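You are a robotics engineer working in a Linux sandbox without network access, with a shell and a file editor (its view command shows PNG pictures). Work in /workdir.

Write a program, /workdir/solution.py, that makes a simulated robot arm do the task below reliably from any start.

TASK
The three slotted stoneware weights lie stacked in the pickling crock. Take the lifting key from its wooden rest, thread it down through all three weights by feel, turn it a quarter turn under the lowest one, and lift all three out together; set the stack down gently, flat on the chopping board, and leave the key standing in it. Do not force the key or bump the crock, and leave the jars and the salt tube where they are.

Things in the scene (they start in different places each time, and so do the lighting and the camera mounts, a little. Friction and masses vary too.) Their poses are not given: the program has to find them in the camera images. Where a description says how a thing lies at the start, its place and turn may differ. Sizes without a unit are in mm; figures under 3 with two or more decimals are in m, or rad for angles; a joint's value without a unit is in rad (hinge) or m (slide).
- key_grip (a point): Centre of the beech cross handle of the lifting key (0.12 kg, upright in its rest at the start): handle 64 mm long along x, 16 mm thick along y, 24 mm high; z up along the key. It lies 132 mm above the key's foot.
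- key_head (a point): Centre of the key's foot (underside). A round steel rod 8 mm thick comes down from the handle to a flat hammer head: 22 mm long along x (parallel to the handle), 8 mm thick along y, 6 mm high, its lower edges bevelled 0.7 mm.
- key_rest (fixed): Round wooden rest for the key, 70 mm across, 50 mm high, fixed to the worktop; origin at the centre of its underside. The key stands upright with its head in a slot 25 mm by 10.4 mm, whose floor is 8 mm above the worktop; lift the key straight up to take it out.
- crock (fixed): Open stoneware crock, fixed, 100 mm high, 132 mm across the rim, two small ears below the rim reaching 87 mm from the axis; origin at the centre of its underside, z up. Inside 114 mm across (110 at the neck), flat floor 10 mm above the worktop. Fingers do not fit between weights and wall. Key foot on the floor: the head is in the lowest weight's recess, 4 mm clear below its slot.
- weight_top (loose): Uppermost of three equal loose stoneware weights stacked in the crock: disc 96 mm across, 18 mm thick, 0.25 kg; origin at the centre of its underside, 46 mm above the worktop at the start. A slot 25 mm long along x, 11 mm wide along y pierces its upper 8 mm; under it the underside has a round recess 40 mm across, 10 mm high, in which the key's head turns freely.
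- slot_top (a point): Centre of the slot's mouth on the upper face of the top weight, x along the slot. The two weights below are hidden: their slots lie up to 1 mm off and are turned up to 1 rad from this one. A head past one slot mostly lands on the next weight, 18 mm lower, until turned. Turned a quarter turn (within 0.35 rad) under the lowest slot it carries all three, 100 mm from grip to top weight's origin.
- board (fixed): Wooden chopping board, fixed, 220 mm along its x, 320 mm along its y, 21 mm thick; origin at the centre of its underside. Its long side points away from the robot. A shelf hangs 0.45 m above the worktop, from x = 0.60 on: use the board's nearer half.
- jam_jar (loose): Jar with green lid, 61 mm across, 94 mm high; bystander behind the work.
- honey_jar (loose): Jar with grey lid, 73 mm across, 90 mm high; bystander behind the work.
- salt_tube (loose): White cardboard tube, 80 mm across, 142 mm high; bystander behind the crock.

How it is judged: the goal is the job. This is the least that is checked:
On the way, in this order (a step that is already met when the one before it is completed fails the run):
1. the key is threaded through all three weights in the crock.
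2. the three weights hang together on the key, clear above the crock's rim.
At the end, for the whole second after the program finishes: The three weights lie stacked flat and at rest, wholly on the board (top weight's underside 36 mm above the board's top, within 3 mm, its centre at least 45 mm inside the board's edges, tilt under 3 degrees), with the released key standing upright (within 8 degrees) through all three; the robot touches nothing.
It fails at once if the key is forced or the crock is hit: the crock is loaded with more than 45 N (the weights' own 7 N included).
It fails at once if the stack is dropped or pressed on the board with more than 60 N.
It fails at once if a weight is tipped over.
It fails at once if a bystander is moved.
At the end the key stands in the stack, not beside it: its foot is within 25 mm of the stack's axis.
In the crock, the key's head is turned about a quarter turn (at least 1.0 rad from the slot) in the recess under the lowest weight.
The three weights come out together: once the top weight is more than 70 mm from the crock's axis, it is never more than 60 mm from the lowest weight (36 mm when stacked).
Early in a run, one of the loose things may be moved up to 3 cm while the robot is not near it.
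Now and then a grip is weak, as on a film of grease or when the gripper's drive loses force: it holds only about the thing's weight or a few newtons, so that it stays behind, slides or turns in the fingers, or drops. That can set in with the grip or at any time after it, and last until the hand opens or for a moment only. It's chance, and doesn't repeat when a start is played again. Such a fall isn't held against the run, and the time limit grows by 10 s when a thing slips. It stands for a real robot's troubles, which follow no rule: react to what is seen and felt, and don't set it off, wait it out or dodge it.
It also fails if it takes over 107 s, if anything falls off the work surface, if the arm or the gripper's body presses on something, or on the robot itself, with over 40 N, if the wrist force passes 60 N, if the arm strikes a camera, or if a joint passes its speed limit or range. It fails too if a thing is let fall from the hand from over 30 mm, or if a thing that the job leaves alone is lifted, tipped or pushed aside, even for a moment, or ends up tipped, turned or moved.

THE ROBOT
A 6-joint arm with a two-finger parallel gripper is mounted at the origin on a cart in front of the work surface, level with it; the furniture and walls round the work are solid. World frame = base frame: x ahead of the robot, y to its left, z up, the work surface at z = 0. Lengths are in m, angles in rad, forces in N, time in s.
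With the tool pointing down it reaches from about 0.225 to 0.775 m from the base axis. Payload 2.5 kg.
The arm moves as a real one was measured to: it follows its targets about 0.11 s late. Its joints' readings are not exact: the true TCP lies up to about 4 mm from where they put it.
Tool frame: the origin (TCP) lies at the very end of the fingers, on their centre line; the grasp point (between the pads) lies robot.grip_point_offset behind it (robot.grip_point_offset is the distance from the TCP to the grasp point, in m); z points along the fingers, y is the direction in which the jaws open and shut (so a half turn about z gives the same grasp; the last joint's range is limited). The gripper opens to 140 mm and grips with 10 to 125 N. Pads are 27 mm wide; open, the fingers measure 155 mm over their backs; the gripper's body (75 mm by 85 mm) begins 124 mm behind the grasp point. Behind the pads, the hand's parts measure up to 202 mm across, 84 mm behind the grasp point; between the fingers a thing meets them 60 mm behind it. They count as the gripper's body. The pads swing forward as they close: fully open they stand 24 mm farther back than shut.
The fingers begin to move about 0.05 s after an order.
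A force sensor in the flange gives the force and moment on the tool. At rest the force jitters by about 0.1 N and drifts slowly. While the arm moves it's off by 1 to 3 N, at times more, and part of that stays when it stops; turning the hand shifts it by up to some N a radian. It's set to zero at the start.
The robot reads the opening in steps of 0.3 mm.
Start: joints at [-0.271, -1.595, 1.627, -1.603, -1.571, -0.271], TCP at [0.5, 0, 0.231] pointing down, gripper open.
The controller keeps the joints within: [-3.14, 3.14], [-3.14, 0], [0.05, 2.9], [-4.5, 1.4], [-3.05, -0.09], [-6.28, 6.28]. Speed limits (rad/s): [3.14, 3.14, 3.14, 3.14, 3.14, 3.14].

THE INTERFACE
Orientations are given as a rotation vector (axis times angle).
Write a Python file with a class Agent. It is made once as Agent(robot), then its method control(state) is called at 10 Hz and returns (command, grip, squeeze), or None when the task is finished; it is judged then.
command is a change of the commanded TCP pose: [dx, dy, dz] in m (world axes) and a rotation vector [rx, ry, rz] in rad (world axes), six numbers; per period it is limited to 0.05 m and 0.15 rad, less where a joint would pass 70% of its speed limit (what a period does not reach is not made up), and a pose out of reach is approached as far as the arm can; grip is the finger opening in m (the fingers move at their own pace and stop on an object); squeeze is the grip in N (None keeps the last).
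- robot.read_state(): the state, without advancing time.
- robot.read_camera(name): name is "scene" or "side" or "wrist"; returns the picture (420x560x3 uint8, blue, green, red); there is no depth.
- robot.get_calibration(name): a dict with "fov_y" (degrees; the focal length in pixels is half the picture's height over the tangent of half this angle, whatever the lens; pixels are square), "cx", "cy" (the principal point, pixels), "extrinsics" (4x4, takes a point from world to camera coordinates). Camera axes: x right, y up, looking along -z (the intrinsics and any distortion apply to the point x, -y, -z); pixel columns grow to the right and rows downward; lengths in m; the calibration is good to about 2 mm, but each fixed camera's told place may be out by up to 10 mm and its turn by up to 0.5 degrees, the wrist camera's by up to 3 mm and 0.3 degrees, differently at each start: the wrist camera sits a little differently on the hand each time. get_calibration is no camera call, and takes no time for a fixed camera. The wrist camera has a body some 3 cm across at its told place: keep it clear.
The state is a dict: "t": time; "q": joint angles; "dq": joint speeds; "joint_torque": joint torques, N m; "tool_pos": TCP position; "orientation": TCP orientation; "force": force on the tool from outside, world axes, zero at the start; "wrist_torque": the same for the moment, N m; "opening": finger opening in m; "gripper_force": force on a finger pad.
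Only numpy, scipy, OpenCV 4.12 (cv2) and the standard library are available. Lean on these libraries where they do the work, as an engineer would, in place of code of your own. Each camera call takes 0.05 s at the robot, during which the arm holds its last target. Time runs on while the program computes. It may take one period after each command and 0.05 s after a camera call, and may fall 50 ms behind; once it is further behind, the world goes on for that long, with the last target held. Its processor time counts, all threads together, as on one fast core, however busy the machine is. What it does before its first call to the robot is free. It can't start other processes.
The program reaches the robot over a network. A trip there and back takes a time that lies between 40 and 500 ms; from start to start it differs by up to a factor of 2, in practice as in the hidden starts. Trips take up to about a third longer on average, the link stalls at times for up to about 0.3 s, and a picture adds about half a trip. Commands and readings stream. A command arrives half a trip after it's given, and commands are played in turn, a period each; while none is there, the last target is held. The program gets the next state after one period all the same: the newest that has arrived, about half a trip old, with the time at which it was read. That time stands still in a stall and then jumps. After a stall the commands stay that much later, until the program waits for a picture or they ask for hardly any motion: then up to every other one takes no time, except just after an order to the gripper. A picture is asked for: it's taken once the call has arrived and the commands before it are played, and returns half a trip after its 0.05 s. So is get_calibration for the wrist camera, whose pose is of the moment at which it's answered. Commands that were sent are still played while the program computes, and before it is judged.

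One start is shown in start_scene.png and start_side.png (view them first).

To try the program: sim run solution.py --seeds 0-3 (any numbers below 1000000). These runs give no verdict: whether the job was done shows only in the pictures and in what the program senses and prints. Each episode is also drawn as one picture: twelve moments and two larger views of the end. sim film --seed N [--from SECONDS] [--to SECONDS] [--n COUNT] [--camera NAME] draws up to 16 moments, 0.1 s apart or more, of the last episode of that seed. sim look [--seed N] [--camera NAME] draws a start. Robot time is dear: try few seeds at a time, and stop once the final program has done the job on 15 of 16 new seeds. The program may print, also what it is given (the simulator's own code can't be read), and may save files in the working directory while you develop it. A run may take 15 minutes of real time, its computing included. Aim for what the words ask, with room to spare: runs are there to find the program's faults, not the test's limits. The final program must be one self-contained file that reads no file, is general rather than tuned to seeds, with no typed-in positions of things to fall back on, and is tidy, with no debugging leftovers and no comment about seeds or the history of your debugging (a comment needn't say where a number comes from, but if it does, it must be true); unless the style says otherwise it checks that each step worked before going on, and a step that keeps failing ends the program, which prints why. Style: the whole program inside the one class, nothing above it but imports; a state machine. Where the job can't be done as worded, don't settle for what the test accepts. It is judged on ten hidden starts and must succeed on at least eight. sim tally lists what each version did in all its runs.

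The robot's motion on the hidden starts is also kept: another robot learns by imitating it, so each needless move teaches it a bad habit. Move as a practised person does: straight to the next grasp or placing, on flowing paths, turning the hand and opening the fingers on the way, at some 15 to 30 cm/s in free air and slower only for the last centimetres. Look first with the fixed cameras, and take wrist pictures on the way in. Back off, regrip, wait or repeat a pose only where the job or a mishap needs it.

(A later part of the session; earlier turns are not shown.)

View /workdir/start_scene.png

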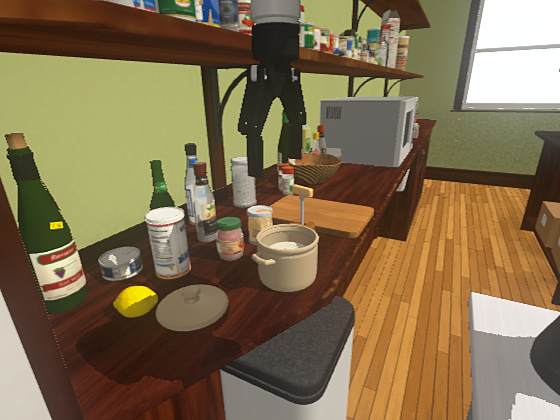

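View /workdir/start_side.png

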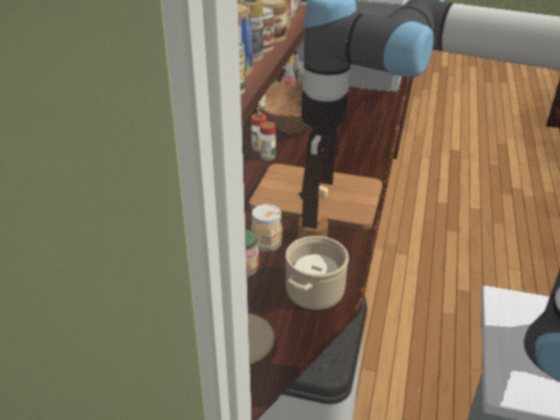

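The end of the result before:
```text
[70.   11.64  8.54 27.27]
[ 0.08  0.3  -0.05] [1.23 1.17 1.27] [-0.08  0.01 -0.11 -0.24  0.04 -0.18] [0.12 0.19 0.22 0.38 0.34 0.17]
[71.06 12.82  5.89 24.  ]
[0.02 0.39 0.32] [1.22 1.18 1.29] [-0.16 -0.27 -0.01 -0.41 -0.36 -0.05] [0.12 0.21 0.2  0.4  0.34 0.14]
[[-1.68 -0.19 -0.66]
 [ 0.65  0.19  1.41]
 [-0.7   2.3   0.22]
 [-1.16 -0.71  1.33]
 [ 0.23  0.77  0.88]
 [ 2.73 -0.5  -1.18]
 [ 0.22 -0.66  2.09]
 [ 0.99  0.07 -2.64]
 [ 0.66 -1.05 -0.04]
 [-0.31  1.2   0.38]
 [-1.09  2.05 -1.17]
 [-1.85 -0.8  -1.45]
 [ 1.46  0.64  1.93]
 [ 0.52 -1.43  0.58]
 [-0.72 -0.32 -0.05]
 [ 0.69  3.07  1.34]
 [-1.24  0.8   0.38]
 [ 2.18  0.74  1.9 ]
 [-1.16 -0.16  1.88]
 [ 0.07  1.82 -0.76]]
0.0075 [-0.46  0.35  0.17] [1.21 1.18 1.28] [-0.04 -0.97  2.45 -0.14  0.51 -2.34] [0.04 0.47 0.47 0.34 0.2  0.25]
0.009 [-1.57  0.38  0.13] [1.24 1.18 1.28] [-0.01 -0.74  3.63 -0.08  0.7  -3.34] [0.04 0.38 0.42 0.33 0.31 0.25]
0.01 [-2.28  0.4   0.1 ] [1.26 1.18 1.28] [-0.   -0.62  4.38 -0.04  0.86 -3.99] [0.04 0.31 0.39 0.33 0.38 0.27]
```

```bash
cd /workdir; cat > solution.py <<'E'
from collections import Counter
from types import SimpleNamespace

import cv2
import numpy as np
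from scipy.optimize import least_squares
from scipy.spatial.transform import Rotation


class Agent:
    """Threads the lifting key through three weights and carries them to the board.

    A state machine. Each state is a generator method that yields once per control
    period and returns the name of the next state:

        look > reach > grasp > fetch > aim > thread > lock > carry > set_down > release

    A weak grip leads to `regrip`, a key gone from the hand to `search`.
    The hand always points down, so a pose is [x, y, z, yaw]. Units: m, rad, N, s.
    """

    # Heights of the surfaces that the key's foot can stand on.
    REST_FLOOR = 0.008
    WEIGHT_TOPS = (0.064, 0.046, 0.028)
    CROCK_FLOOR = 0.010
    BOARD_TOP = 0.021

    REST_TOP = 0.050
    CROCK_RIM = 0.100
    KEY_LENGTH = 0.132      # foot to handle centre
    HEAD_PLAY = 0.004       # the key's rise before its head meets the lowest weight
    GRIP_DEPTH = 0.032      # handle centre above the TCP; deep, to keep the camera under the shelf
    HOVER = 0.014           # foot above the top weight while aiming

    PERIOD = 0.1
    TOP_SPEED = 0.28
    TOP_TURN = 1.35
    FEEL_TURN = 0.5
    FEEL_LEAD = 0.0007      # command ahead of the measured height: a press of about 9 N
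    THROUGH = 0.0028        # the foot is in a slot once it is this far below the surface
    OPEN = 0.045
    SQUEEZE = 50.0
    MAX_VISITS = 5

    # ------------------------------------------------------------------ state machine

    def __init__(self, robot):
        self.robot = robot
        self.handle_shape = self.rounded_box([0.064, 0.016, 0.024], 0.006)
        self.reading = None
        self.pose = None
        self.opening = 0.14
        self.holding = False
        self.weak = False
        self.camera_shift = np.zeros(3)
        self.force_zero = 0.0
        self.key = None             # handle pose, while the key stands free
        self.support = self.REST_FLOOR
        self.in_hand = np.array([0.0, self.GRIP_DEPTH])     # handle ahead of and above the TCP
        self.locked = False
        self.slot_yaws = np.radians(np.arange(-90, 90, 2))
        self.slot_votes = np.zeros(len(self.slot_yaws))
        self.visits = Counter()
        self.enter("look")

    def enter(self, name):
        self.visits[name] += 1
        if self.visits[name] > self.MAX_VISITS:
            name = self.give_up(f"the step '{name}' keeps failing")
        self.state = name
        self.steps = None if name == "done" else getattr(self, name)()

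    def give_up(self, reason):
        print(f"Stopped in '{self.state}': {reason}.")
        return "done"

    def control(self, state):
        self.reading = state
        if self.pose is None:
            self.pose = self.measured_pose()
        before = self.pose.copy()
        if self.holding:
            self.watch_grip()
        while self.state != "done":
            try:
                next(self.steps)
            except StopIteration as finished:
                self.enter(finished.value)
            else:
                change = self.pose - before
                return [*change[:3], 0.0, 0.0, change[3]], self.opening, self.SQUEEZE
        return None

    def watch_grip(self):
        if self.reading["opening"] < 0.010:
            print("The key has left the hand.")
            self.holding = False
            self.enter("search")
        elif self.reading["gripper_force"] < 0.75 * self.SQUEEZE:
            self.weak = True

    # ------------------------------------------------------------------ states

    def look(self):
        """Find the crock, the key and the board before moving."""
        scene, side = self.take_view("scene"), self.take_view("side")
        wrist = self.take_view("wrist", find_mount=True)
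        self.crock = self.find_crock([scene, side, wrist])
        self.board = self.find_board([scene, wrist])
        self.key = self.find_handle(wrist, self.find_rod(scene, side, wrist), 0.012)
        if self.key is None or self.board is None or not self.see_weights(wrist):
            yield from self.wait(2)
            return "look"
        self.key[3] = self.nearest_turn(self.key[3], self.pose[3])
        self.rest = self.key[:2].copy()
        return "reach"

    def reach(self):
        """Come in above the handle, and measure it closely on the way down."""
        self.opening = self.OPEN
        yield from self.move(self.key + [0, 0, 0.024, 0])
        view = yield from self.still_view()
        key, quality = self.fit_handle(view, self.key)
        if quality < 0.5:
            return "search"
        self.key = key
        if self.support == self.REST_FLOOR:
            self.see_weights(view)
        return "grasp"

    def grasp(self):
        """Close on the handle, then take up the job from wherever the key stands."""
        yield from self.move(self.key - [0, 0, self.GRIP_DEPTH, 0], speed=0.15)
        self.opening = 0.0
        for _ in range(15):
            yield
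            if self.reading["gripper_force"] > 0.75 * self.SQUEEZE:
                break
        if not 0.012 < self.reading["opening"] < 0.019:
            return "search"
        self.holding, self.weak = True, False
        self.in_hand = np.array([0.0, self.GRIP_DEPTH])
        self.foot_below_tcp = self.pose[2] - self.support
        if self.locked:
            return "carry"
        return "fetch" if self.support == self.REST_FLOOR else "thread"

    def fetch(self):
        """Draw the key out of its rest and bring it over the top slot."""
        slot_yaw = self.nearest_turn(self.slot_yaws[self.slot_votes.argmax()], self.pose[3] / 2)
        self.slot_yaw = slot_yaw
        clear = self.CROCK_RIM + 0.008
        path = self.move(
            self.foot_at(self.foot()[:2], clear, self.pose[3]),
            self.foot_at(self.slot, clear, slot_yaw),
            self.foot_at(self.slot, self.WEIGHT_TOPS[0] + self.HOVER, slot_yaw),
            overlaps=(0.25, 0.3))
        for _ in path:
            yield
            if self.weak and self.foot()[2] < self.REST_TOP:
                return "regrip"
        self.support = self.WEIGHT_TOPS[0]
        return "aim"

    def aim(self):
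        """Measure the slot and the key in the hand in one picture."""
        view = yield from self.still_view()
        if not self.see_weights(view):
            return "aim"
        if not self.key_in_place(view) or self.weak:
            return "regrip"
        self.force_zero = self.reading["force"][2]
        return "thread"

    def thread(self):
        """Feel the head down through the slots, one weight after another."""
        while self.support in self.WEIGHT_TOPS:
            level = self.WEIGHT_TOPS.index(self.support)
            yaw_before = self.pose[3]
            through = yield from self.find_slot(level)
            if self.weak:
                return "regrip"
            if not through:
                return self.give_up(f"the slot of weight {level + 1} from the top was not found")
            if level == 0:
                self.slot_yaw = self.pose[3]
            elif self.pose[3] == yaw_before:
                # A key that slides up in the fingers also feels like an open slot.
                if not self.key_in_place((yield from self.still_view())):
                    return "regrip"
            self.support = (*self.WEIGHT_TOPS, self.CROCK_FLOOR)[level + 1]
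        return "lock"

    def lock(self):
        """Touch the crock's floor, then give the head its quarter turn in the recess."""
        axis = self.foot()[:2]
        yield from self.move(self.foot_at(axis, self.CROCK_FLOOR, self.pose[3]), speed=0.05)
        if not (yield from self.touch(self.CROCK_FLOOR)) or self.weak:
            return "regrip"
        yaw = self.pose[3]
        height = self.CROCK_FLOOR + self.HEAD_PLAY / 2
        yield from self.move(self.foot_at(axis, height, yaw),
                             self.foot_at(axis, height, yaw - np.copysign(np.pi / 2, yaw)),
                             overlaps=(0.2,))
        self.locked = True
        return "regrip" if self.weak else "carry"

    def carry(self):
        """Lift the stack clear of the rim and bring it over the board."""
        yaw = self.pose[3]
        start = self.foot()[:2]
        in_crock = self.support == self.CROCK_FLOOR
        self.force_zero = self.reading["force"][2]
        clear = self.CROCK_RIM + self.HEAD_PLAY + 0.012
        path = self.move(self.foot_at(start, self.support + self.HEAD_PLAY + 0.002, yaw),
                         self.foot_at(self.crock if in_crock else start, clear, yaw),
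                         overlaps=(0.1,), speed=0.16)
        for _ in path:
            yield
            if self.weak:
                return "regrip"
        if self.load() > -4.0:
            return self.give_up("the weights do not hang on the key")
        self.support = self.BOARD_TOP
        yield from self.move(self.foot_at(self.board, clear, yaw),
                             self.foot_at(self.board, self.BOARD_TOP + 0.010, yaw),
                             overlaps=(0.6,), speeds=(self.TOP_SPEED, 0.14))
        return "set_down"

    def set_down(self):
        """Lower until the board takes the weights, then until it takes the key."""
        if self.weak:
            self.key_in_place((yield from self.still_view()))
        while self.load() < -3.5 and self.foot()[2] > self.BOARD_TOP - 0.001:
            self.pose[2] -= 0.008 * self.PERIOD
            yield
        if not (yield from self.touch(self.BOARD_TOP - 0.004)):
            return "regrip"
        return "release"

    def release(self):
        """Let go, rise clear of the handle and see that the key stands."""
        standing = self.pose + [0, 0, self.GRIP_DEPTH, 0]
        yield from self.let_go(self.OPEN)
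        yield from self.move(standing + [0, 0, 0.030, 0], speed=0.15)
        key, quality = self.fit_handle((yield from self.still_view()), standing)
        if quality < 0.5 or np.linalg.norm(key[:2] - standing[:2]) > 0.012:
            return "search"
        print("The stack stands on the board with the key in it.")
        return "done"

    def regrip(self):
        """Stand the key on what lies under it, ease the fingers and take it afresh."""
        print("The grip is not sound; taking the key afresh.")
        yield from self.wait(3)
        self.key_in_place((yield from self.still_view()))
        axis, yaw = self.foot()[:2], self.pose[3]
        yield from self.move(self.foot_at(axis, self.support + 0.003, yaw), speed=0.08)
        yield from self.touch(self.support)
        yield from self.let_go(0.028)
        view = yield from self.still_view()
        key = self.find_handle(view, self.pose[:3] + [0, 0, self.in_hand[1]], 0.010)
        if key is None:
            return "search"
        key[3] = self.nearest_turn(key[3], yaw)
        self.key, _ = self.fit_handle(view, key)
        self.key[2] = self.support + self.KEY_LENGTH
        return "grasp"

    def search(self):
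        return self.give_up("the key is lost")
        yield

    # ------------------------------------------------------------------ feeling

    def load(self):
        """Upward force on the tool beyond that of the free-hanging key."""
        return self.reading["force"][2] - self.force_zero

    def felt_height(self):
        return self.reading["tool_pos"][2] - self.foot_below_tcp

    def press(self):
        """Sink while free, lean gently when blocked.

        The command leads the measured height by a fixed distance, which bounds the
        force however late the readings arrive.
        """
        target = self.reading["tool_pos"][2] - self.FEEL_LEAD
        self.pose[2] = target if self.load() > 18 else min(self.pose[2], target)

    def touch(self, lowest):
        """Sink until the foot meets something; False if it passes well below `lowest`."""
        for _ in range(50):
            if self.load() > 3.5:
                self.pose[2] = self.reading["tool_pos"][2] - self.FEEL_LEAD / 4
                return True
            if self.felt_height() < lowest - self.THROUGH:
                break
            self.press()
            yield
        return False

    def find_slot(self, level):
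        """Lean the head on a weight and turn it until it drops into the slot."""
        surface = self.WEIGHT_TOPS[level]
        shifts = 0.0018 * np.array([[0, 0], [0, 1], [0, -1], [1, 0], [-1, 0]])
        for attempt, shift in enumerate(shifts):
            spread = 1.15 if level else (0.3 if attempt < 3 else np.pi / 2)
            side = 1.0 if self.pose[3] < self.slot_yaw else -1.0
            ends = [self.slot_yaw + side * spread, self.slot_yaw - side * spread]
            axis = self.slot + self.place([*shift, 0], 0, self.slot_yaw)[:2]
            above = self.foot_at(axis, surface + 0.002, self.pose[3])
            legs = [above] if np.linalg.norm(above[:2] - self.pose[:2]) > 0.0005 else []
            if attempt:
                ends = ends[:1] if level else ends
                legs.insert(0, self.foot_at(self.foot()[:2], surface + 0.002, self.pose[3]))
            legs.append(self.foot_at(axis, surface - 0.0008, self.pose[3]))
            yield from self.move(*legs, overlaps=(0.2, 0.2), speed=0.05)
            if (yield from self.sweep(axis, surface, ends)):
                return True
            if self.weak:
                break
        return False

    def sweep(self, axis, surface, ends):
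        """Turn towards each yaw of `ends` for as long as the head bears on the weight."""
        start, direction = self.pose[3], 0.0
        settle_yaw = start
        idle = 0
        while ends and not self.weak:
            if self.felt_height() < surface - self.THROUGH:
                return True
            self.press()
            yaw = self.pose[3]
            if self.load() > 4.0 or idle > 25:
                direction = np.sign(ends[0] - yaw)
                covered = (yaw - start) * direction < -0.2
                step = self.FEEL_TURN * self.PERIOD * (2 if covered else 1)
                yaw += np.clip(ends[0] - yaw, -step, step)
                if abs(yaw - ends[0]) < 1e-6:
                    ends = ends[1:]
                settle_yaw = None
            else:
                # The hand has run on since the force gave way; take that back.
                if settle_yaw is None:
                    settle_yaw = self.measured_pose()[3] + 0.08 * direction
                yaw += np.clip(settle_yaw - yaw, -0.06, 0.06)
                idle += 1
            self.pose = self.foot_at(axis, self.foot()[2], yaw)
            yield
        return False

    # ------------------------------------------------------------------ moving

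    def measured_pose(self):
        ahead = Rotation.from_rotvec(self.reading["orientation"]).apply([1, 0, 0])
        return np.array([*self.reading["tool_pos"], np.arctan2(ahead[1], ahead[0])])

    def foot(self):
        """Commanded position of the held key's foot."""
        return self.place([self.in_hand[0], 0, -self.foot_below_tcp], self.pose[:3], self.pose[3])

    def foot_at(self, axis, height, yaw):
        """Hand pose that puts the held key's foot at the given place."""
        hand = self.place([-self.in_hand[0], 0, self.foot_below_tcp], [*axis, height], yaw)
        return np.array([*hand, yaw])

    @staticmethod
    def nearest_turn(yaw, reference):
        """The yaw, give or take half turns, that lies nearest to the reference."""
        return reference + (yaw - reference + np.pi / 2) % np.pi - np.pi / 2

    def move(self, *waypoints, overlaps=(), speed=TOP_SPEED, speeds=None):
        """Minimum-jerk legs; each starts its overlap (s) before the last one ends."""
        origin = self.pose.copy()
        legs = np.diff([origin, *waypoints], axis=0)
        lengths = np.linalg.norm(legs[:, :3], axis=1)
        durations = np.maximum.reduce([1.875 * lengths / (speeds or speed),
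                                       1.875 * np.abs(legs[:, 3]) / self.TOP_TURN,
                                       0.25 + 1.5 * np.sqrt(lengths)])
        starts = np.cumsum([0, *(durations[:-1] - overlaps[:len(legs) - 1])])
        for tick in range(1, int(np.ceil((starts + durations).max() / self.PERIOD)) + 1):
            u = np.clip((tick * self.PERIOD - starts) / durations, 0, 1)
            self.pose = origin + (10 * u**3 - 15 * u**4 + 6 * u**5) @ legs
            yield

    @staticmethod
    def wait(periods):
        for _ in range(periods):
            yield

    def let_go(self, opening):
        self.holding = False
        self.opening = opening
        for _ in range(15):
            yield
            if self.reading["opening"] > 0.022:
                break

    # ------------------------------------------------------------------ pictures

    def still_view(self):
        yield from self.wait(2)
        return self.take_view("wrist")

    def take_view(self, name, find_mount=False):
        """A picture with its projection matrix and its blue-to-red ratio, `pale`.

        That ratio tells wood, stoneware and steel apart in light and in shadow alike.
        """
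        picture = self.robot.read_camera(name)
        calibration = self.robot.get_calibration(name)
        focal = picture.shape[0] / 2 / np.tan(np.radians(calibration["fov_y"]) / 2)
        lens = np.array([[focal, 0, calibration["cx"]], [0, focal, calibration["cy"]], [0, 0, 1]])
        lens = lens @ np.diag([1, -1, -1])
        extrinsics = np.array(calibration["extrinsics"])[:3]
        colour = cv2.GaussianBlur(picture.astype(np.float32), (0, 0), 0.7)
        blue, green, red = cv2.split(colour)
        view = SimpleNamespace(colour=colour, matrix=lens @ extrinsics,
                               pale=np.minimum((blue + 5) / (red + 5), 1.1),
                               yellow=green > 0.58 * red,
                               lit=np.maximum(blue, red) > 45)
        if find_mount:
            self.camera_shift = extrinsics[:, :3] @ self.pad_shift(view)
        if name == "wrist":
            view.matrix[:, 3] += lens @ self.camera_shift
        return view

    def pad_shift(self, view):
        """How far the fully open pads appear from where they are: the camera mount's error."""
        edges = np.array([[[-0.0090, 0.0700, 0.0273], [0.0090, 0.0700, 0.0273]],
                          [[0.0116, 0.0785, 0.0320], [0.0116, 0.0785, 0.0600]],
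                          [[-0.0116, 0.0700, 0.0320], [-0.0116, 0.0700, 0.0550]]])
        edges = np.vstack([edges, edges * [1, -1, 1]])
        points = np.linspace(edges[:, 0], edges[:, 1], 8)
        points = self.place(points.reshape(-1, 3), self.pose[:3], self.pose[3]).reshape(8, -1, 3)
        along = np.gradient(self.project(view, points), axis=0).reshape(-1, 2)
        normals = along[:, ::-1] * [1, -1] / np.linalg.norm(along, axis=1, keepdims=True)
        points = points.reshape(-1, 3)
        shift = np.zeros(3)
        for reach in (8, 5):
            pixels = self.project(view, points + shift)
            offsets = np.arange(-reach, reach + 0.1, 0.25)
            red = self.sample(view.colour[..., 2], self.rays(pixels, normals, offsets))
            slope = np.abs(np.gradient(red, axis=1))
            found = self.peak(slope, offsets, offsets[(slope / (red + 20)).argmax(axis=1)], 2.5)
            pixels = pixels + normals * found[:, None]
            shift = least_squares(
                lambda s: ((self.project(view, points + s) - pixels) * normals).sum(axis=1),
                shift, loss="soft_l1", f_scale=0.5, x_scale=1e-3).x
        return shift

    # ------------------------------------------------------------------ finding things

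    def workspace(self, step, z):
        return self.grid(np.arange(0.3, 0.7, step), np.arange(-0.35, 0.35, step), z)

    def find_crock(self, views):
        """The place where every camera sees stoneware, with wood round the rim from above."""
        spots = self.workspace(0.005, 0.0)
        body = np.vstack([self.ring(0.055, z, 10) for z in (0.020, 0.095)])
        score = sum(self.mean_over(v, (v.pale > 0.62) & (v.pale < 1) & v.lit, spots, body)
                    for v in views)
        score += self.mean_over(views[-1], views[-1].pale < 0.6, spots, self.ring(0.08, 0.095, 16))
        return spots[score.argmax(), :2]

    def find_rod(self, scene, side, wrist):
        """Rough handle centre: atop a thin steel line that stands on the wooden rest."""
        spots = self.workspace(0.003, self.REST_FLOOR + self.KEY_LENGTH)
        rod = np.outer(np.linspace(-0.070, -0.025, 7), [0, 0, 1])
        score = self.mean_over(wrist, self.beech(wrist), spots, self.ring(0.005, 0, 4))
        wood = (wrist.pale < 0.5) & wrist.yellow | ~wrist.lit
        score += self.mean_over(wrist, wood, spots, self.ring(0.025, -0.090, 8))
        for view, slack in ((scene, 11), (side, 17), (wrist, 5)):
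            ridge = cv2.morphologyEx(view.pale, cv2.MORPH_TOPHAT, np.ones((13, 13)))
            steel = np.clip((ridge - 0.1) / 0.25, 0, 1) * (view.pale > 0.7) * view.lit
            near_steel = cv2.dilate(steel, np.ones((slack, slack)))
            score += self.mean_over(view, near_steel + 0.3 * steel, spots, rod)
        return spots[score.argmax()]

    def find_board(self, views):
        """The spot for the stack: well inside the nearer half of the board."""
        along, across = np.linspace(-0.13, 0.13, 7), np.linspace(-0.08, 0.08, 5)
        inside = np.vstack([self.grid(along, [-0.098, 0, 0.098]), self.grid([-0.148, 0.148], across)])
        around = np.vstack([self.grid(along, [-0.122, 0.122]), self.grid([-0.172, 0.172], across)])
        masks = [(v.yellow & (v.pale < 0.55)).astype(np.float32) for v in views]

        def best_of(spots, yaws):
            score = np.array([sum(self.mean_over(v, m, spots, self.place(inside, 0, yaw))
                                  - self.mean_over(v, m, spots, self.place(around, 0, yaw))
                                  for v, m in zip(views, masks)) for yaw in yaws])
            i, j = np.unravel_index(score.argmax(), score.shape)
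            return spots[j], yaws[i], score.max()

        spots = self.grid(np.arange(0.4, 0.75, 0.015), np.arange(-0.6, 0.6, 0.015), self.BOARD_TOP)
        centre, yaw, _ = best_of(spots, np.linspace(-0.3, 0.3, 5))
        steps = np.linspace(-0.02, 0.02, 11)
        centre, yaw, score = best_of(centre + self.grid(steps, steps), yaw + np.linspace(-0.12, 0.12, 7))
        return self.place([-0.085, 0, 0], centre, yaw)[:2] if score > 0.6 else None

    @staticmethod
    def beech(view):
        return (np.exp(-((view.pale - 0.58) / 0.17) ** 4) * view.lit * view.yellow).astype(np.float32)

    def find_handle(self, view, near, radius):
        """Rough pose of the handle within `radius` of a point, or None."""
        steps = np.arange(-radius, radius + 1e-4, 0.002)
        spots = near + self.grid(steps, steps)
        along = np.linspace(-0.027, 0.027, 7)
        inside = self.grid(along, [-0.004, 0, 0.004])
        around = np.vstack([self.grid(along, [-0.017, 0.017]), self.grid([-0.04, 0.04], [-0.004, 0.004])])
        beech = self.beech(view)
        yaws = np.arange(-np.pi / 2, np.pi / 2, 0.08)
        score = np.array([self.mean_over(view, beech, spots, self.place(inside, 0, yaw))
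                          - 0.7 * self.mean_over(view, beech, spots, self.place(around, 0, yaw))
                          for yaw in yaws])
        i, j = np.unravel_index(score.argmax(), score.shape)
        if score.max() < 0.5:
            return None
        pose, _ = self.fit_outline(view, beech, 0.3, (5, 3), [*spots[j, :2], yaws[i]],
                                   lambda p: self.place(self.handle_shape, [*p[:2], near[2]], p[2]))
        return np.array([*pose[:2], near[2], pose[2]])

    def fit_handle(self, view, guess):
        """Pose of the handle from close by, and the share of its outline that agrees."""
        beech = self.beech(view)
        flat, _ = self.fit_outline(view, beech, 0.3, (9, 5), guess[[0, 1, 3]],
                                   lambda p: self.place(self.handle_shape, [*p[:2], guess[2]], p[2]))
        return self.fit_outline(view, beech, 0.3, (3, 2), np.insert(flat, 2, guess[2]),
                                lambda p: self.place(self.handle_shape, p[:3], p[3]))

    def key_in_place(self, view):
        """Measure the handle between the fingers; False if it has slid."""
        hand = self.measured_pose()
        hand = self.pose
        found, quality = self.fit_outline(
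            view, self.beech(view), 0.3, (12, 5, 2), self.in_hand,
            lambda p: self.place(self.handle_shape + [p[0], 0, p[1]], hand[:3], hand[3]), ends_only=True)
        slide = found - self.in_hand
        self.in_hand = found
        if abs(slide[1]) < 0.004:
            return abs(found[0]) < 0.003
        self.foot_below_tcp -= slide[1]
        return False

    def see_weights(self, view):
        """Update the crock's and the slot's place, and gather evidence for the slot's yaw."""
        crock, _ = self.fit_outline(view, view.pale, 0.1, (8, 3), self.crock,
                                    lambda p: self.ring(0.066, 0.096) + [*p, 0])
        slot, quality = self.fit_outline(view, view.pale, 0.03, (9, 4, 2), crock,
                                         lambda p: self.ring(0.0478, 0.063) + [*p, 0])
        if quality < 0.55 or np.linalg.norm(slot - crock) > 0.012:
            return False
        self.crock, self.slot = crock, slot
        along, across = np.linspace(-0.0105, 0.0105, 9), [-0.003, 0, 0.003]
        inner = np.vstack([self.grid(along, [-0.0040, 0.0040]), self.grid([-0.0110, 0.0110], across)])
        outer = np.vstack([self.grid(along, [-0.0075, 0.0075]), self.grid([-0.0145, 0.0145], across)])
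        steps = np.linspace(-0.001, 0.001, 5)
        spots = (self.grid(steps, steps, self.WEIGHT_TOPS[0]) + [*slot, 0])[:, None]
        shade = np.log(view.colour.mean(axis=2) + 1)
        for i, yaw in enumerate(self.slot_yaws):
            lip, hole = (self.sample(shade, self.project(view, spots + self.place(shape, 0, yaw)))
                         for shape in (outer, inner))
            self.slot_votes[i] += np.tanh((lip - hole) / 0.06).mean(axis=1).max()
        return True

    # ------------------------------------------------------------------ image geometry

    def fit_outline(self, view, feature, contrast, reaches, guess, model, ends_only=False):
        """Fit the silhouette of a convex model to where `feature` falls off outwards.

        Returns the model's parameters and the share of the outline that agrees.
        """
        guess = np.array(guess, dtype=float)
        for reach in reaches:
            pixels, normals = self.outline(view, model(guess))
            if ends_only:
                ends = np.abs(normals[:, 1]) > 0.8
                pixels, normals = pixels[ends], normals[ends]
            count = len(pixels)
            offsets = np.arange(-reach - 3, reach + 3.1, 0.5)
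            rays = self.rays(pixels, normals, offsets)
            level = self.sample(feature * view.lit, rays)
            fall = (level[:, :-12] - level[:, 12:] + level[:, 3:-9] - level[:, 9:-3]) / 2
            slope = np.linalg.norm(np.gradient(self.sample(view.colour, rays), axis=1), axis=2)
            found = self.peak(slope, offsets, offsets[fall.argmax(axis=1) + 6], 2.0)
            seen = fall.max(axis=1) > contrast
            if seen.sum() < 8:
                return guess, 0.0
            normals = normals[seen]
            extents = (normals * pixels[seen]).sum(axis=1) + found[seen]
            result = least_squares(
                lambda p: (normals @ self.project(view, model(p)).T).max(axis=1) - extents,
                guess, loss="cauchy", f_scale=max(0.5, reach / 4), x_scale="jac", max_nfev=15)
            guess = result.x
        return guess, np.sum(np.abs(result.fun) < 1) / count

    def outline(self, view, points, count=100):
        """Evenly spaced pixels, with outward normals, on the points' convex silhouette."""
        hull = cv2.convexHull(self.project(view, points).astype(np.float32))[:, 0].astype(float)
        sides = np.roll(hull, -1, axis=0) - hull
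        lengths = np.linalg.norm(sides, axis=1)
        ends = np.cumsum(lengths)
        along = (np.arange(count) + 0.5) / count * ends[-1]
        i = np.searchsorted(ends, along)
        tangents = sides[i] / lengths[i, None]
        return hull[i] + tangents * (along - ends[i] + lengths[i])[:, None], tangents[:, ::-1] * [1, -1]

    @staticmethod
    def rays(pixels, normals, offsets):
        return pixels[:, None] + normals[:, None] * offsets[:, None]

    @staticmethod
    def peak(slope, offsets, near, window):
        """Sub-pixel place of each ray's steepest change, close to `near`."""
        weight = slope**2 * (np.abs(offsets - near[:, None]) <= window)
        return weight @ offsets / (weight.sum(axis=1) + 1e-9)

    def mean_over(self, view, image, spots, shape):
        """Mean of the image over the shape's points, for the shape put at each spot."""
        return self.sample(image, self.project(view, spots[:, None] + shape)).mean(axis=1)

    @staticmethod
    def sample(image, pixels):
        return cv2.remap(image.astype(np.float32, copy=False), pixels.astype(np.float32),
                         None, cv2.INTER_LINEAR)

    @staticmethod
    def project(view, points):
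        uvw = points @ view.matrix[:, :3].T + view.matrix[:, 3]
        return uvw[..., :2] / uvw[..., 2:]

    @staticmethod
    def place(shape, position, yaw):
        return Rotation.from_euler("z", yaw).apply(shape) + position

    @staticmethod
    def grid(xs, ys, z=0.0):
        return np.stack(np.meshgrid(xs, ys, [z]), axis=-1).reshape(-1, 3)

    @staticmethod
    def ring(radius, z, count=64):
        angles = np.linspace(0, 2 * np.pi, count, endpoint=False)
        return np.column_stack([radius * np.cos(angles), radius * np.sin(angles), np.full(count, z)])

    @staticmethod
    def rounded_box(size, radius):
        turn, rise = np.meshgrid(*[np.linspace(0, np.pi / 2, 5)] * 2)
        ball = np.stack([np.cos(turn) * np.cos(rise), np.sin(turn) * np.cos(rise), np.sin(rise)], axis=-1)
        corner = radius * ball.reshape(-1, 3) + np.array(size) / 2 - radius
        signs = np.stack(np.meshgrid(*[[-1, 1]] * 3), axis=-1).reshape(-1, 1, 3)
        return (signs * corner).reshape(-1, 3)
E
cat > off.py <<'E'
import pickle,glob,time,cv2,numpy as np
from solution import Agent
np.set_printoptions(suppress=True,linewidth=200,precision=4)
class Fake:
    def __init__(s,d): s.d=d
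    def read_camera(s,c): return s.d[c]
    def get_calibration(s,c): return s.d[c+'_cal']
def draw(a,im,v,P,s=1,o=0,c=(0,255,0)):
    h=cv2.convexHull(a.project(v,P).astype(np.float32))[:,0]
    cv2.polylines(im,[np.int32(((h-o+.5)*s-.5)*16)],True,c,1,cv2.LINE_AA,4)
def start(d):
    a=Agent(Fake(d)); a.reading=d['st']; a.pose=a.measured_pose()
    try: next(a.steps); r='FAIL'
    except StopIteration as e: r=e.value
    return a,r
if __name__=='__main__':
    T=[]
    for d in pickle.load(open('starts.pk','rb')):
        t=time.process_time(); a,r=start(d); print(r,a.key,a.slot,a.board,a.slot_yaws[a.slot_votes.argmax()].round(2),round(time.process_time()-t,2))
        v=a.take_view('side'); im=d['side'].copy(); draw(a,im,v,a.ring(.048,.021)+[*a.board,0])
        w=a.take_view('wrist'); iw=d['wrist'].copy(); draw(a,iw,w,a.ring(.048,.021)+[*a.board,0]); draw(a,iw,w,a.place(a.handle_shape,a.key[:3],a.key[3])); draw(a,iw,w,a.ring(.048,.063)+[*a.slot,0])
        T.append(np.hstack([im[120:320,240:400],iw[100:300,220:]]))
    cv2.imwrite('v.png',np.vstack([np.hstack(T[i*4:i*4+4]) for i in range(5)]))
    for f in sorted(glob.glob('data/e_*.pk')):
        log,pics=pickle.load(open(f,'rb')); d={'st':log[0][2]}
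        for p in pics[:3]: d[p[1]]=p[2]; d[p[1]+'_cal']=p[3]
        a,r=start(d); print(a.key,a.slot)
        for i in (3,4,6,7,8):
            d['wrist'],d['wrist_cal']=pics[i][2:4]; v=a.take_view('wrist'); a.pose=pics[i][5]
            if i<5: print(i,a.fit_handle(v,a.key))
            else: a.in_hand=np.array([0,.022]); a.foot_below_tcp=.11; print(i,a.key_in_place(v),a.in_hand,a.see_weights(v),a.slot)
E
python3 off.py
```

View /workdir/v.png

```text
reach [ 0.4551 -0.1896  0.14   -0.1266] [ 0.4939 -0.0445] [ 0.473 -0.341] -1.26 0.43
reach [ 0.5668 -0.1484  0.14   -0.2415] [ 0.4862 -0.0478] [ 0.4993 -0.3288] -0.42 0.34
reach [ 0.5469 -0.1486  0.14   -0.1187] [ 0.4996 -0.013 ] [ 0.499 -0.379] 0.24 0.35
reach [ 0.5338 -0.2375  0.14   -0.1419] [ 0.5062 -0.044 ] [ 0.484  -0.4035] -0.21 0.34
reach [ 0.4872 -0.1721  0.14    0.5649] [ 0.5026 -0.0135] [ 0.5061 -0.3454] 0.38 0.35
reach [ 0.4795 -0.2006  0.14   -0.7307] [ 0.5068 -0.0197] [ 0.496  -0.3877] -0.8 0.37
reach [ 0.4539 -0.1947  0.14   -0.1901] [ 0.5027 -0.042 ] [ 0.504  -0.3987] -0.42 0.36
reach [ 0.4444 -0.1949  0.14    0.0102] [ 0.5176 -0.0593] [ 0.5033 -0.3928] -1.15 0.36
reach [ 0.5033 -0.2042  0.14    0.4668] [ 0.5117 -0.0437] [ 0.487 -0.368] 0.98 0.36
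reach [ 0.4681 -0.1422  0.14    0.2673] [ 0.4959 -0.011 ] [ 0.5181 -0.3116] 0.42 0.35
reach [ 0.4797 -0.2247  0.14    0.6402] [ 0.5131 -0.0499] [ 0.4842 -0.4069] 0.28 0.36
reach [ 0.4478 -0.1801  0.14    0.249 ] [ 0.4889 -0.0334] [ 0.4871 -0.3674] -1.12 0.35
reach [ 0.5382 -0.1664  0.14   -0.205 ] [ 0.4908 -0.013 ] [ 0.4921 -0.3754] -0.87 0.35
reach [ 0.4756 -0.1484  0.14    0.0185] [ 0.5103 -0.0155] [ 0.507 -0.33 ] -0.98 0.33
reach [ 0.5294 -0.1941  0.14   -0.2871] [ 0.5101 -0.0407] [ 0.506 -0.371] 0.77 0.34
reach [ 0.5622 -0.2283  0.14    0.8279] [ 0.5036 -0.0202] [ 0.472 -0.386] -0.84 0.36
reach [ 0.4616 -0.175   0.14   -0.3774] [ 0.5017 -0.0411] [ 0.4801 -0.3184] 0.35 0.35
reach [ 0.4522 -0.1711  0.14   -0.4531] [ 0.509  -0.0524] [ 0.522 -0.375] 0.0 0.36
reach [ 0.5299 -0.2     0.14    0.2244] [ 0.4993 -0.0244] [ 0.495 -0.356] -0.31 0.36
reach [ 0.5337 -0.2184  0.14    0.6214] [ 0.4979 -0.0126] [ 0.487 -0.382] -0.45 0.36
[ 0.4551 -0.1896  0.14   -0.1266] [ 0.4939 -0.0445]
3 (array([ 0.4451, -0.1868,  0.1367, -0.281 ]), np.float64(0.73))
4 (array([ 0.3512, -0.1536, -0.0818, -0.6029]), np.float64(0.32))
6 True [0.    0.022] True [ 0.493  -0.0432]
7 True [0.    0.022] True [ 0.4935 -0.0452]
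8 True [0.    0.022] True [ 0.4937 -0.0447]
[ 0.5469 -0.1486  0.14   -0.1187] [ 0.4996 -0.013 ]
3 (array([ 0.5436, -0.1492,  0.1332, -0.1072]), np.float64(0.85))
4 (array([ 0.5453, -0.1497,  0.137 , -0.1065]), np.float64(0.92))
6 True [0.0003 0.021 ] True [ 0.4986 -0.0131]
7 True [0.001  0.0223] True [ 0.4996 -0.013 ]
8 True [0.0008 0.022 ] True [ 0.4996 -0.013 ]
[ 0.5338 -0.2375  0.14   -0.1419] [ 0.5062 -0.044 ]
3 (array([ 0.5338, -0.241 ,  0.143 , -0.1531]), np.float64(0.9))
4 (array([ 0.5337, -0.2414,  0.1418, -0.1643]), np.float64(0.96))
6 True [0.0017 0.0208] True [ 0.5043 -0.0445]
7 True [0.0013 0.0204] True [ 0.5055 -0.045 ]
8 True [0.0015 0.0209] True [ 0.5061 -0.045 ]
```

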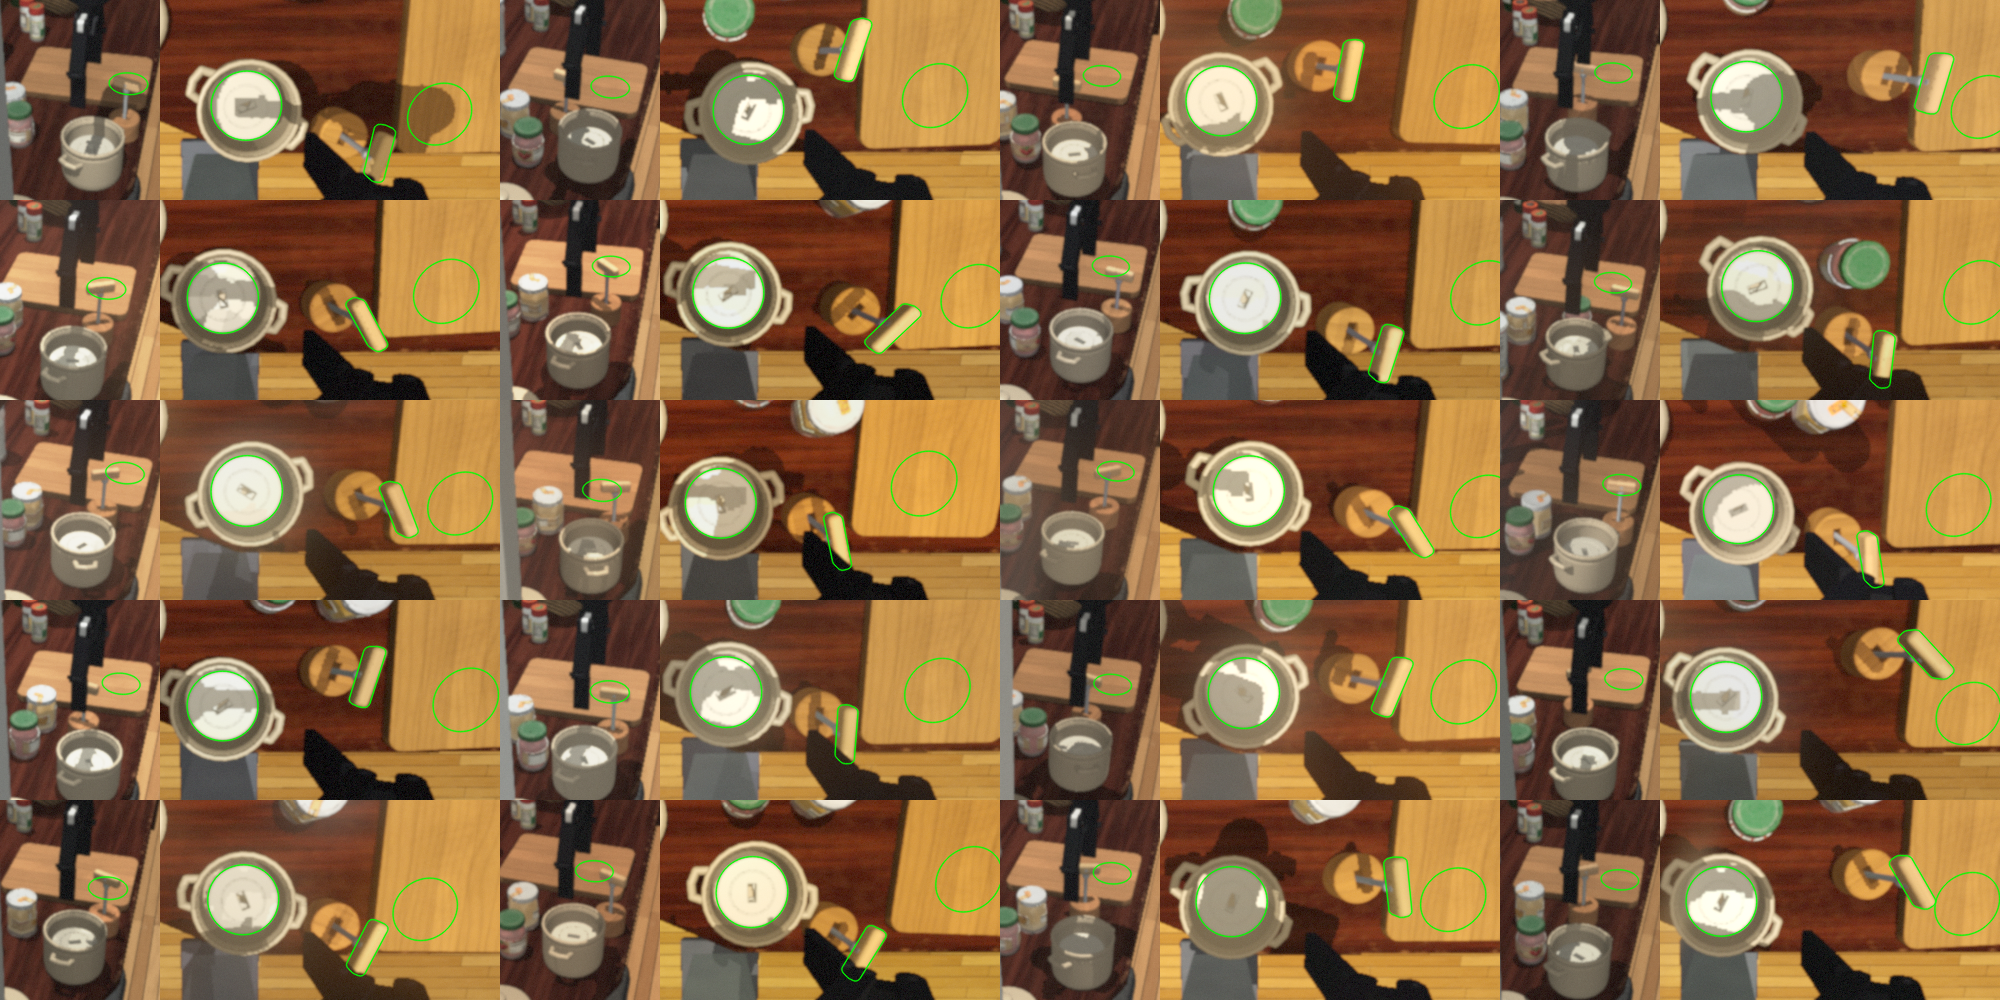

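```bash
cd /workdir; cat > ed.py <<'E'
import re
def edit(*pairs):
    s=open('solution.py').read()
    for a,b in pairs:
        if a.startswith('def '):
            m=re.search(r'    '+re.escape(a)+r'\(.*?(?=\n\n    (def |@|# ---))',s,re.S); assert m,a
            s=s[:m.start()]+b.strip('\n')+s[m.end():]
        else:
            assert s.count(a)==1,(s.count(a),a); s=s.replace(a,b)
    open('solution.py','w').write(s)
E
cat > e1.py <<'E'
from ed import edit
edit(
("from collections import Counter","from collections import Counter, deque"),
("        self.locked = False\n","        self.foot_below_tcp = self.KEY_LENGTH - self.GRIP_DEPTH\n        self.locked = False\n        self.pressed_heights = deque(maxlen=9)\n"),
("def look",'''
    def look(self):
        """Find the crock, the key and the board before moving."""
        scene, side = self.take_view("scene"), self.take_view("side")
        wrist = self.take_view("wrist", find_mount=True)
        self.crock = self.find_crock([scene, side, wrist])
        self.board = self.find_board([scene, wrist])
        self.key = self.find_handle(wrist, self.find_rod(scene, side, wrist), 0.012, quality=0.1)
        if self.key is None or self.board is None or not self.see_weights(wrist):
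            yield from self.wait(2)
            return "look"
        self.rest = self.key[:2].copy()
        self.target = self.place([-0.085, 0, 0], self.board[:3], self.board[3])[:2]
        return "reach"
'''),
("def reach",'''
    def reach(self):
        """Come in above the handle, and measure it closely on the way down."""
        self.opening = self.OPEN
        yield from self.move(self.key + [0, 0, 0.024, 0])
        view = yield from self.still_view()
        key = self.find_handle(view, self.key[:3], 0.016)
        if key is None:
            return "search"
        self.key = key
        if self.support == self.REST_FLOOR:
            self.rest = key[:2].copy()
            self.see_weights(view)
        return "grasp"
'''),
('return "fetch" if self.support == self.REST_FLOOR else "thread"','return "thread" if self.support in (*self.WEIGHT_TOPS, self.CROCK_FLOOR) else "fetch"'),
("def carry",'''
    def carry(self):
        """Lift the stack clear of the rim and bring it over the board."""
        yaw, start, floor = self.pose[3], self.foot()[:2], self.support
        self.force_zero = self.reading["force"][2]
        clear = self.HEAD_PLAY + 0.012 + (floor if floor == self.BOARD_TOP else self.CROCK_RIM)
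        shaft = self.crock if floor == self.CROCK_FLOOR else start
        path = self.move(self.foot_at(start, floor + self.HEAD_PLAY + 0.002, yaw),
                         self.foot_at(shaft, clear, yaw),
                         self.foot_at(self.target, clear, yaw),
                         self.foot_at(self.target, self.BOARD_TOP + 0.009, yaw),
                         overlaps=(0.15, 0.35, 0.7), speed=(0.1, 0.17, self.TOP_SPEED, 0.15))
        loads = []
        for _ in path:
            yield
            if np.linalg.norm(self.foot()[:2] - shaft) < 0.008:
                if self.felt_height() > floor + 0.010:
                    loads.append(self.load())
                if self.weak or (len(loads) > 2 and min(loads) > -3.0):
                    return "regrip"
            elif self.weak and np.linalg.norm(self.foot()[:2] - self.target) < 0.02:
                break
        self.support = self.BOARD_TOP
        return "set_down"
'''),
("def set_down",'''
    def set_down(self):
        """Lower until the board takes the weights, then until it takes the key."""
        if self.weak:
            self.key_in_place((yield from self.still_view()))
            yield from self.move(self.foot_at(self.target, self.BOARD_TOP + 0.012, self.pose[3]), speed=0.12)
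        hanging = []
        while len(hanging) < 3 or self.load() < np.median(hanging) + 3.5:
            if self.foot()[2] < self.BOARD_TOP - 0.003:
                break
            hanging.append(self.load())
            self.pose[2] -= 0.007 * self.PERIOD
            yield
        yield from self.wait(2)
        self.force_zero = self.reading["force"][2]
        if not (yield from self.touch(self.BOARD_TOP - 0.003)) and not self.weak:
            return "regrip"
        return "release"
'''),
("def release",'''
    def release(self):
        """Let go, rise clear of the handle and see that the key stands."""
        standing = self.pose + [0, 0, self.in_hand[1], 0]
        yield from self.let_go(self.OPEN)
        yield from self.move(standing + [0, 0, 0.030, 0], speed=0.15)
        key = self.find_handle((yield from self.still_view()), standing[:3], 0.024)
        if key is None or np.linalg.norm(key[:2] - standing[:2]) > 0.014:
            return "search"
        print("The stack stands on the board with the key in it.")
        return "done"
'''),
("def regrip",'''
    def regrip(self):
        """Stand the key on what lies under it, ease the fingers and take it afresh."""
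        print("The grip is not sound; taking the key afresh.")
        yield from self.wait(2)
        self.key_in_place((yield from self.still_view()))
        yield from self.move(self.foot_at(self.foot()[:2], self.support + 0.002, self.pose[3]), speed=0.08)
        yield from self.touch(self.support)
        yield from self.let_go(0.028)
        view = yield from self.still_view()
        self.key = self.find_handle(view, [*self.foot()[:2], self.support + self.KEY_LENGTH], 0.012)
        return "search" if self.key is None else "grasp"
'''),
("def search",'''
    def search(self):
        """Look from above for a key that has stayed behind or come down standing."""
        here = self.measured_pose()
        self.opening = 0.09
        yield from self.move(np.array([*self.pose[:2], 0.205, self.pose[3]]),
                             np.array([*here[:2], 0.205, self.pose[3]]), overlaps=(0.1,))
        view = yield from self.still_view()
        spot, radius = here[:2], 0.07
        for quality in (0.1, 0.4):
            self.support = self.surface_under(spot)
            self.key = self.find_handle(view, [*spot, self.support + self.KEY_LENGTH], radius, quality)
            if self.key is None:
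                return self.give_up("no standing key is in sight")
            spot, radius = self.key[:2], 0.02
        return "reach"

    def surface_under(self, spot):
        """Height of whatever carries a key that stands at this spot."""
        if np.linalg.norm(spot - self.crock) < 0.04:
            if self.locked:
                return self.CROCK_FLOOR
            in_crock = self.support in (*self.WEIGHT_TOPS, self.CROCK_FLOOR)
            return self.support if in_crock else self.WEIGHT_TOPS[0]
        if np.linalg.norm(spot - self.rest) < 0.035:
            return self.REST_TOP if self.locked else self.REST_FLOOR
        on_board = self.place([*(spot - self.board[:2]), 0], 0, -self.board[3])
        return self.BOARD_TOP if np.all(np.abs(on_board) < [0.16, 0.11, 1]) else 0.0
'''),
("        self.pose[2] = target if self.load() > 18 else min(self.pose[2], target)\n",'''        self.pose[2] = target if self.load() > 18 else min(self.pose[2], target)
        self.pressed_heights.append(self.felt_height())

    def blocked(self):
        """The foot bears on something: the force has risen or the hand no longer sinks."""
        heights = self.pressed_heights
        return self.load() > 4.0 or (len(heights) == heights.maxlen and np.ptp(heights) < 0.0002)
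'''),
("def touch",'''
    def touch(self, lowest):
        """Sink until the foot meets something; False if it passes well below `lowest`."""
        self.pressed_heights.clear()
        while not self.blocked():
            if self.felt_height() < lowest - self.THROUGH:
                return False
            self.press()
            yield
        self.pose[2] = self.reading["tool_pos"][2] - self.FEEL_LEAD / 4
        return True
'''),
("        idle = 0\n","        self.pressed_heights.clear()\n"),
("                idle += 1\n",""),
("self.load() > 4.0 or idle > 25","self.blocked()"),
("speed=TOP_SPEED, speeds=None","speed=TOP_SPEED"),
("(speeds or speed)","speed"),
('"""The spot for the stack: well inside the nearer half of the board."""','"""Pose of the board\'s top face, x along its long side, or None."""'),
("return self.place([-0.085, 0, 0], centre, yaw)[:2] if","return np.array([*centre, yaw]) if"),
("def find_handle",'''
    def find_handle(self, view, near, radius, quality=0.45):
        """Pose of the handle within `radius` of a point and at its height, or None."""
        steps = np.arange(-radius, radius + 1e-4, max(0.002, radius / 20))
        spots = near + self.grid(steps, steps)
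        along = np.linspace(-0.027, 0.027, 7)
        inside = self.grid(along, [-0.004, 0, 0.004])
        around = np.vstack([self.grid(along, [-0.017, 0.017]), self.grid([-0.04, 0.04], [-0.004, 0.004])])
        beech = self.beech(view)
        yaws = np.arange(-np.pi / 2, np.pi / 2, 0.08)
        score = np.array([self.mean_over(view, beech, spots, self.place(inside, 0, yaw))
                          - 0.7 * self.mean_over(view, beech, spots, self.place(around, 0, yaw))
                          for yaw in yaws])
        i, j = np.unravel_index(score.argmax(), score.shape)
        (x, y, yaw), agreement = self.fit_outline(
            view, beech, 0.3, (7, 4, 2), [*spots[j, :2], yaws[i]],
            lambda p: self.place(self.handle_shape, [*p[:2], near[2]], p[2]))
        if score.max() < 0.5 or agreement < quality:
            return None
        return np.array([x, y, near[2], self.nearest_turn(yaw, self.pose[3])])
'''),
("def fit_handle","@@"),("@@\n\n",""),
("        hand = self.measured_pose()\n        hand = self.pose\n","        hand = self.pose\n"),
)
E
python3 e1.py
cat > devtail.py <<'E'

import pickle as _pk
_Base=Agent
class Agent(_Base):
    def __init__(s,robot):
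        s.log=[]; s.pics=[]; s.ev=[]
        class R:
            def read_camera(_,c): im=robot.read_camera(c); s.pics.append([s.state,c,im,None,s.pose.copy(),s.reading]); return im
            def get_calibration(_,c): k=robot.get_calibration(c); s.pics[-1][3]=k; return k
        super().__init__(R())
    def note(s,m): s.ev.append(m)
    def enter(s,n):
        if s.reading is not None: s.note('%s@%.1f'%(n,s.reading['t']))
        super().enter(n)
    def key_in_place(s,v):
        r=super().key_in_place(v); s.note('[hand %.1f %.1f %s]'%(*(s.in_hand*1e3),r)); return r
    def find_slot(s,l):
        r=yield from super().find_slot(l); s.note('[L%d %.2f @%.1f]'%(l,s.pose[3],s.reading['t'])); return r
    def sweep(s,*a):
        r=yield from super().sweep(*a)
        if not r: s.note('[SWEEPFAIL]')
        return r
    def fault(s,out): return out
    def control(s,st):
        w=s.weak
        out=super().control(st)
        if s.weak and not w: s.note('[WEAK %.1f gf %.1f]'%(st['t'],st['gripper_force']))
        s.log.append((s.state,s.pose.copy(),st,s.foot_below_tcp,s.force_zero))
        if out is None or st['t']>105:
            name='r_%d_%d'%(s.rest[0]*1e3,-s.rest[1]*1e3)
            _pk.dump((s.log,s.pics),open('data/'+name+'.pk','wb')); print(name,' '.join(s.ev)); return None
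        return s.fault(out)
E
cat > show.py <<'E'
import pickle,sys,numpy as np
from scipy.spatial.transform import Rotation as R
np.set_printoptions(suppress=True,linewidth=200,precision=1,floatmode='fixed',sign=' ')
log,pics=pickle.load(open('data/'+sys.argv[1]+'.pk','rb')); a,b=float(sys.argv[2]),float(sys.argv[3]); n=int(sys.argv[4]) if len(sys.argv)>4 else 1
for tag,pos,st,fb,fz in log[::n]:
    if a<=st['t']<=b:
        m=R.from_rotvec(st['orientation']).as_matrix()
        print(tag[:5],'%.1f c%.1f m%.1f y%.2f/%.2f'%(st['t'],(pos[2]-fb)*1e3,(st['tool_pos'][2]-fb)*1e3,pos[3],np.arctan2(m[1,0],m[0,0])),'F%.1f'%(st['force'][2]-fz),'M%.2f %.2f %.2f'%tuple(st['wrist_torque']),'o%.1f g%.0f'%(st['opening']*1e3,st['gripper_force']))
E
sed -i 's/\[\*a.board,0\]/[*a.target,0]/g; s/a.fit_handle(v,a.key)/a.find_handle(v,a.key[:3],.016)/' off.py; python3 off.py | tail -22
cat solution.py devtail.py > dev.py; sim run dev.py --seeds 0-3
```

```text
reach [ 0.4617 -0.1751  0.14   -0.3858] [ 0.5017 -0.0411] [ 0.565 -0.315  0.021  0.04 ] 0.35 0.35
reach [ 0.4522 -0.1712  0.14   -0.4395] [ 0.509  -0.0524] [ 0.607 -0.375  0.021  0.   ] 0.0 0.34
reach [ 0.53   -0.1999  0.14    0.2195] [ 0.4993 -0.0244] [ 0.58  -0.356  0.021  0.   ] -0.31 0.34
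reach [ 0.5338 -0.2184  0.14    0.6147] [ 0.4979 -0.0126] [ 0.572 -0.382  0.021  0.   ] -0.45 0.34
[ 0.4584 -0.1899  0.14   -0.1578] [ 0.4939 -0.0445]
3 [ 0.4458 -0.1869  0.14   -0.2932]
4 [ 0.4463 -0.1871  0.14   -0.2942]
6 True [0.    0.022] True [ 0.493  -0.0432]
7 True [0.    0.022] True [ 0.4935 -0.0452]
8 True [0.    0.022] True [ 0.4937 -0.0447]
[ 0.547  -0.1486  0.14   -0.1112] [ 0.4996 -0.013 ]
3 [ 0.5451 -0.1496  0.14   -0.1296]
4 [ 0.5463 -0.15    0.14   -0.1185]
6 True [0.0003 0.021 ] True [ 0.4986 -0.0131]
7 True [0.001  0.0223] True [ 0.4996 -0.013 ]
8 True [0.0008 0.022 ] True [ 0.4996 -0.013 ]
[ 0.5339 -0.2374  0.14   -0.1649] [ 0.5062 -0.044 ]
3 [ 0.5327 -0.2407  0.14   -0.1777]
4 [ 0.5331 -0.2411  0.14   -0.1676]
6 True [0.0017 0.0208] True [ 0.5043 -0.0445]
7 True [0.0013 0.0204] True [ 0.5055 -0.045 ]
8 True [0.0015 0.0209] True [ 0.5061 -0.045 ]
seed 0: ran (34.05 s, 0.34 s of it while the program computed)
  peaks (forces smoothed over 0.04 s; joint_speed as a share of its limit): {'wrist_N': 15.55, 'joint_speed': 0.42}
  printed:
    The stack stands on the board with the key in it.
    r_532_240 reach@0.0 grasp@3.2 fetch@4.9 aim@7.0 [hand -0.3 30.8 True] thread@7.2 [L0 -0.21 @9.7] [L1 0.22 @16.2] [L2 -1.05 @21.1] lock@21.1 carry@24.4 set_down@28.1 release@30.8 done@32.0
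seed 1: ran (39.29 s, 0.6 s of it while the program computed)
  peaks (forces smoothed over 0.04 s; joint_speed as a share of its limit): {'wrist_N': 12.37, 'joint_speed': 0.42}
  printed:
    The grip is not sound; taking the key afresh.
    The stack stands on the board with the key in it.
    r_545_149 reach@0.0 grasp@2.3 fetch@3.8 regrip@4.1 [WEAK 4.1 gf 5.4] [hand 10.2 62.9 False] search@9.4 reach@11.0 grasp@12.3 fetch@13.9 aim@15.5 [hand 1.0 31.9 True] thread@15.8 [L0 0.24 @17.9] [L1 0.96 @24.6] [L2 0.64 @27.0] lock@27.0 carry@30.1 set_down@33.9 release@36.3 done@37.6
seed 2: ran (31.83 s, 0.37 s of it while the program computed)
  peaks (forces smoothed over 0.04 s; joint_speed as a share of its limit): {'wrist_N': 10.9, 'joint_speed': 0.54}
  printed:
    The stack stands on the board with the key in it.
    r_446_187 reach@0.0 grasp@2.5 fetch@4.0 aim@6.1 [hand -0.1 31.0 True] thread@6.3 [L0 -1.26 @8.3] [L1 -0.61 @15.0] [L2 -1.70 @19.2] lock@19.2 carry@22.7 set_down@26.1 release@28.7 done@30.0
seed 3: stopped at 2.18 s: the arm or the gripper's body pressed on something with over 40 N (arm wrist2 on right_shelves_c0) (2.18 s, 0.23 s of it while the program computed)
  peaks (forces smoothed over 0.04 s; joint_speed as a share of its limit): {'wrist_N': 9.9, 'joint_speed': 0.11}
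seed 0 drawn, picture: /workdir/pics/film_27_0.png
seed 1 drawn, picture: /workdir/pics/film_27_1.png
seed 2 drawn, picture: /workdir/pics/film_27_2.png
seed 3 drawn, picture: /workdir/pics/film_27_3.png
4 run
```

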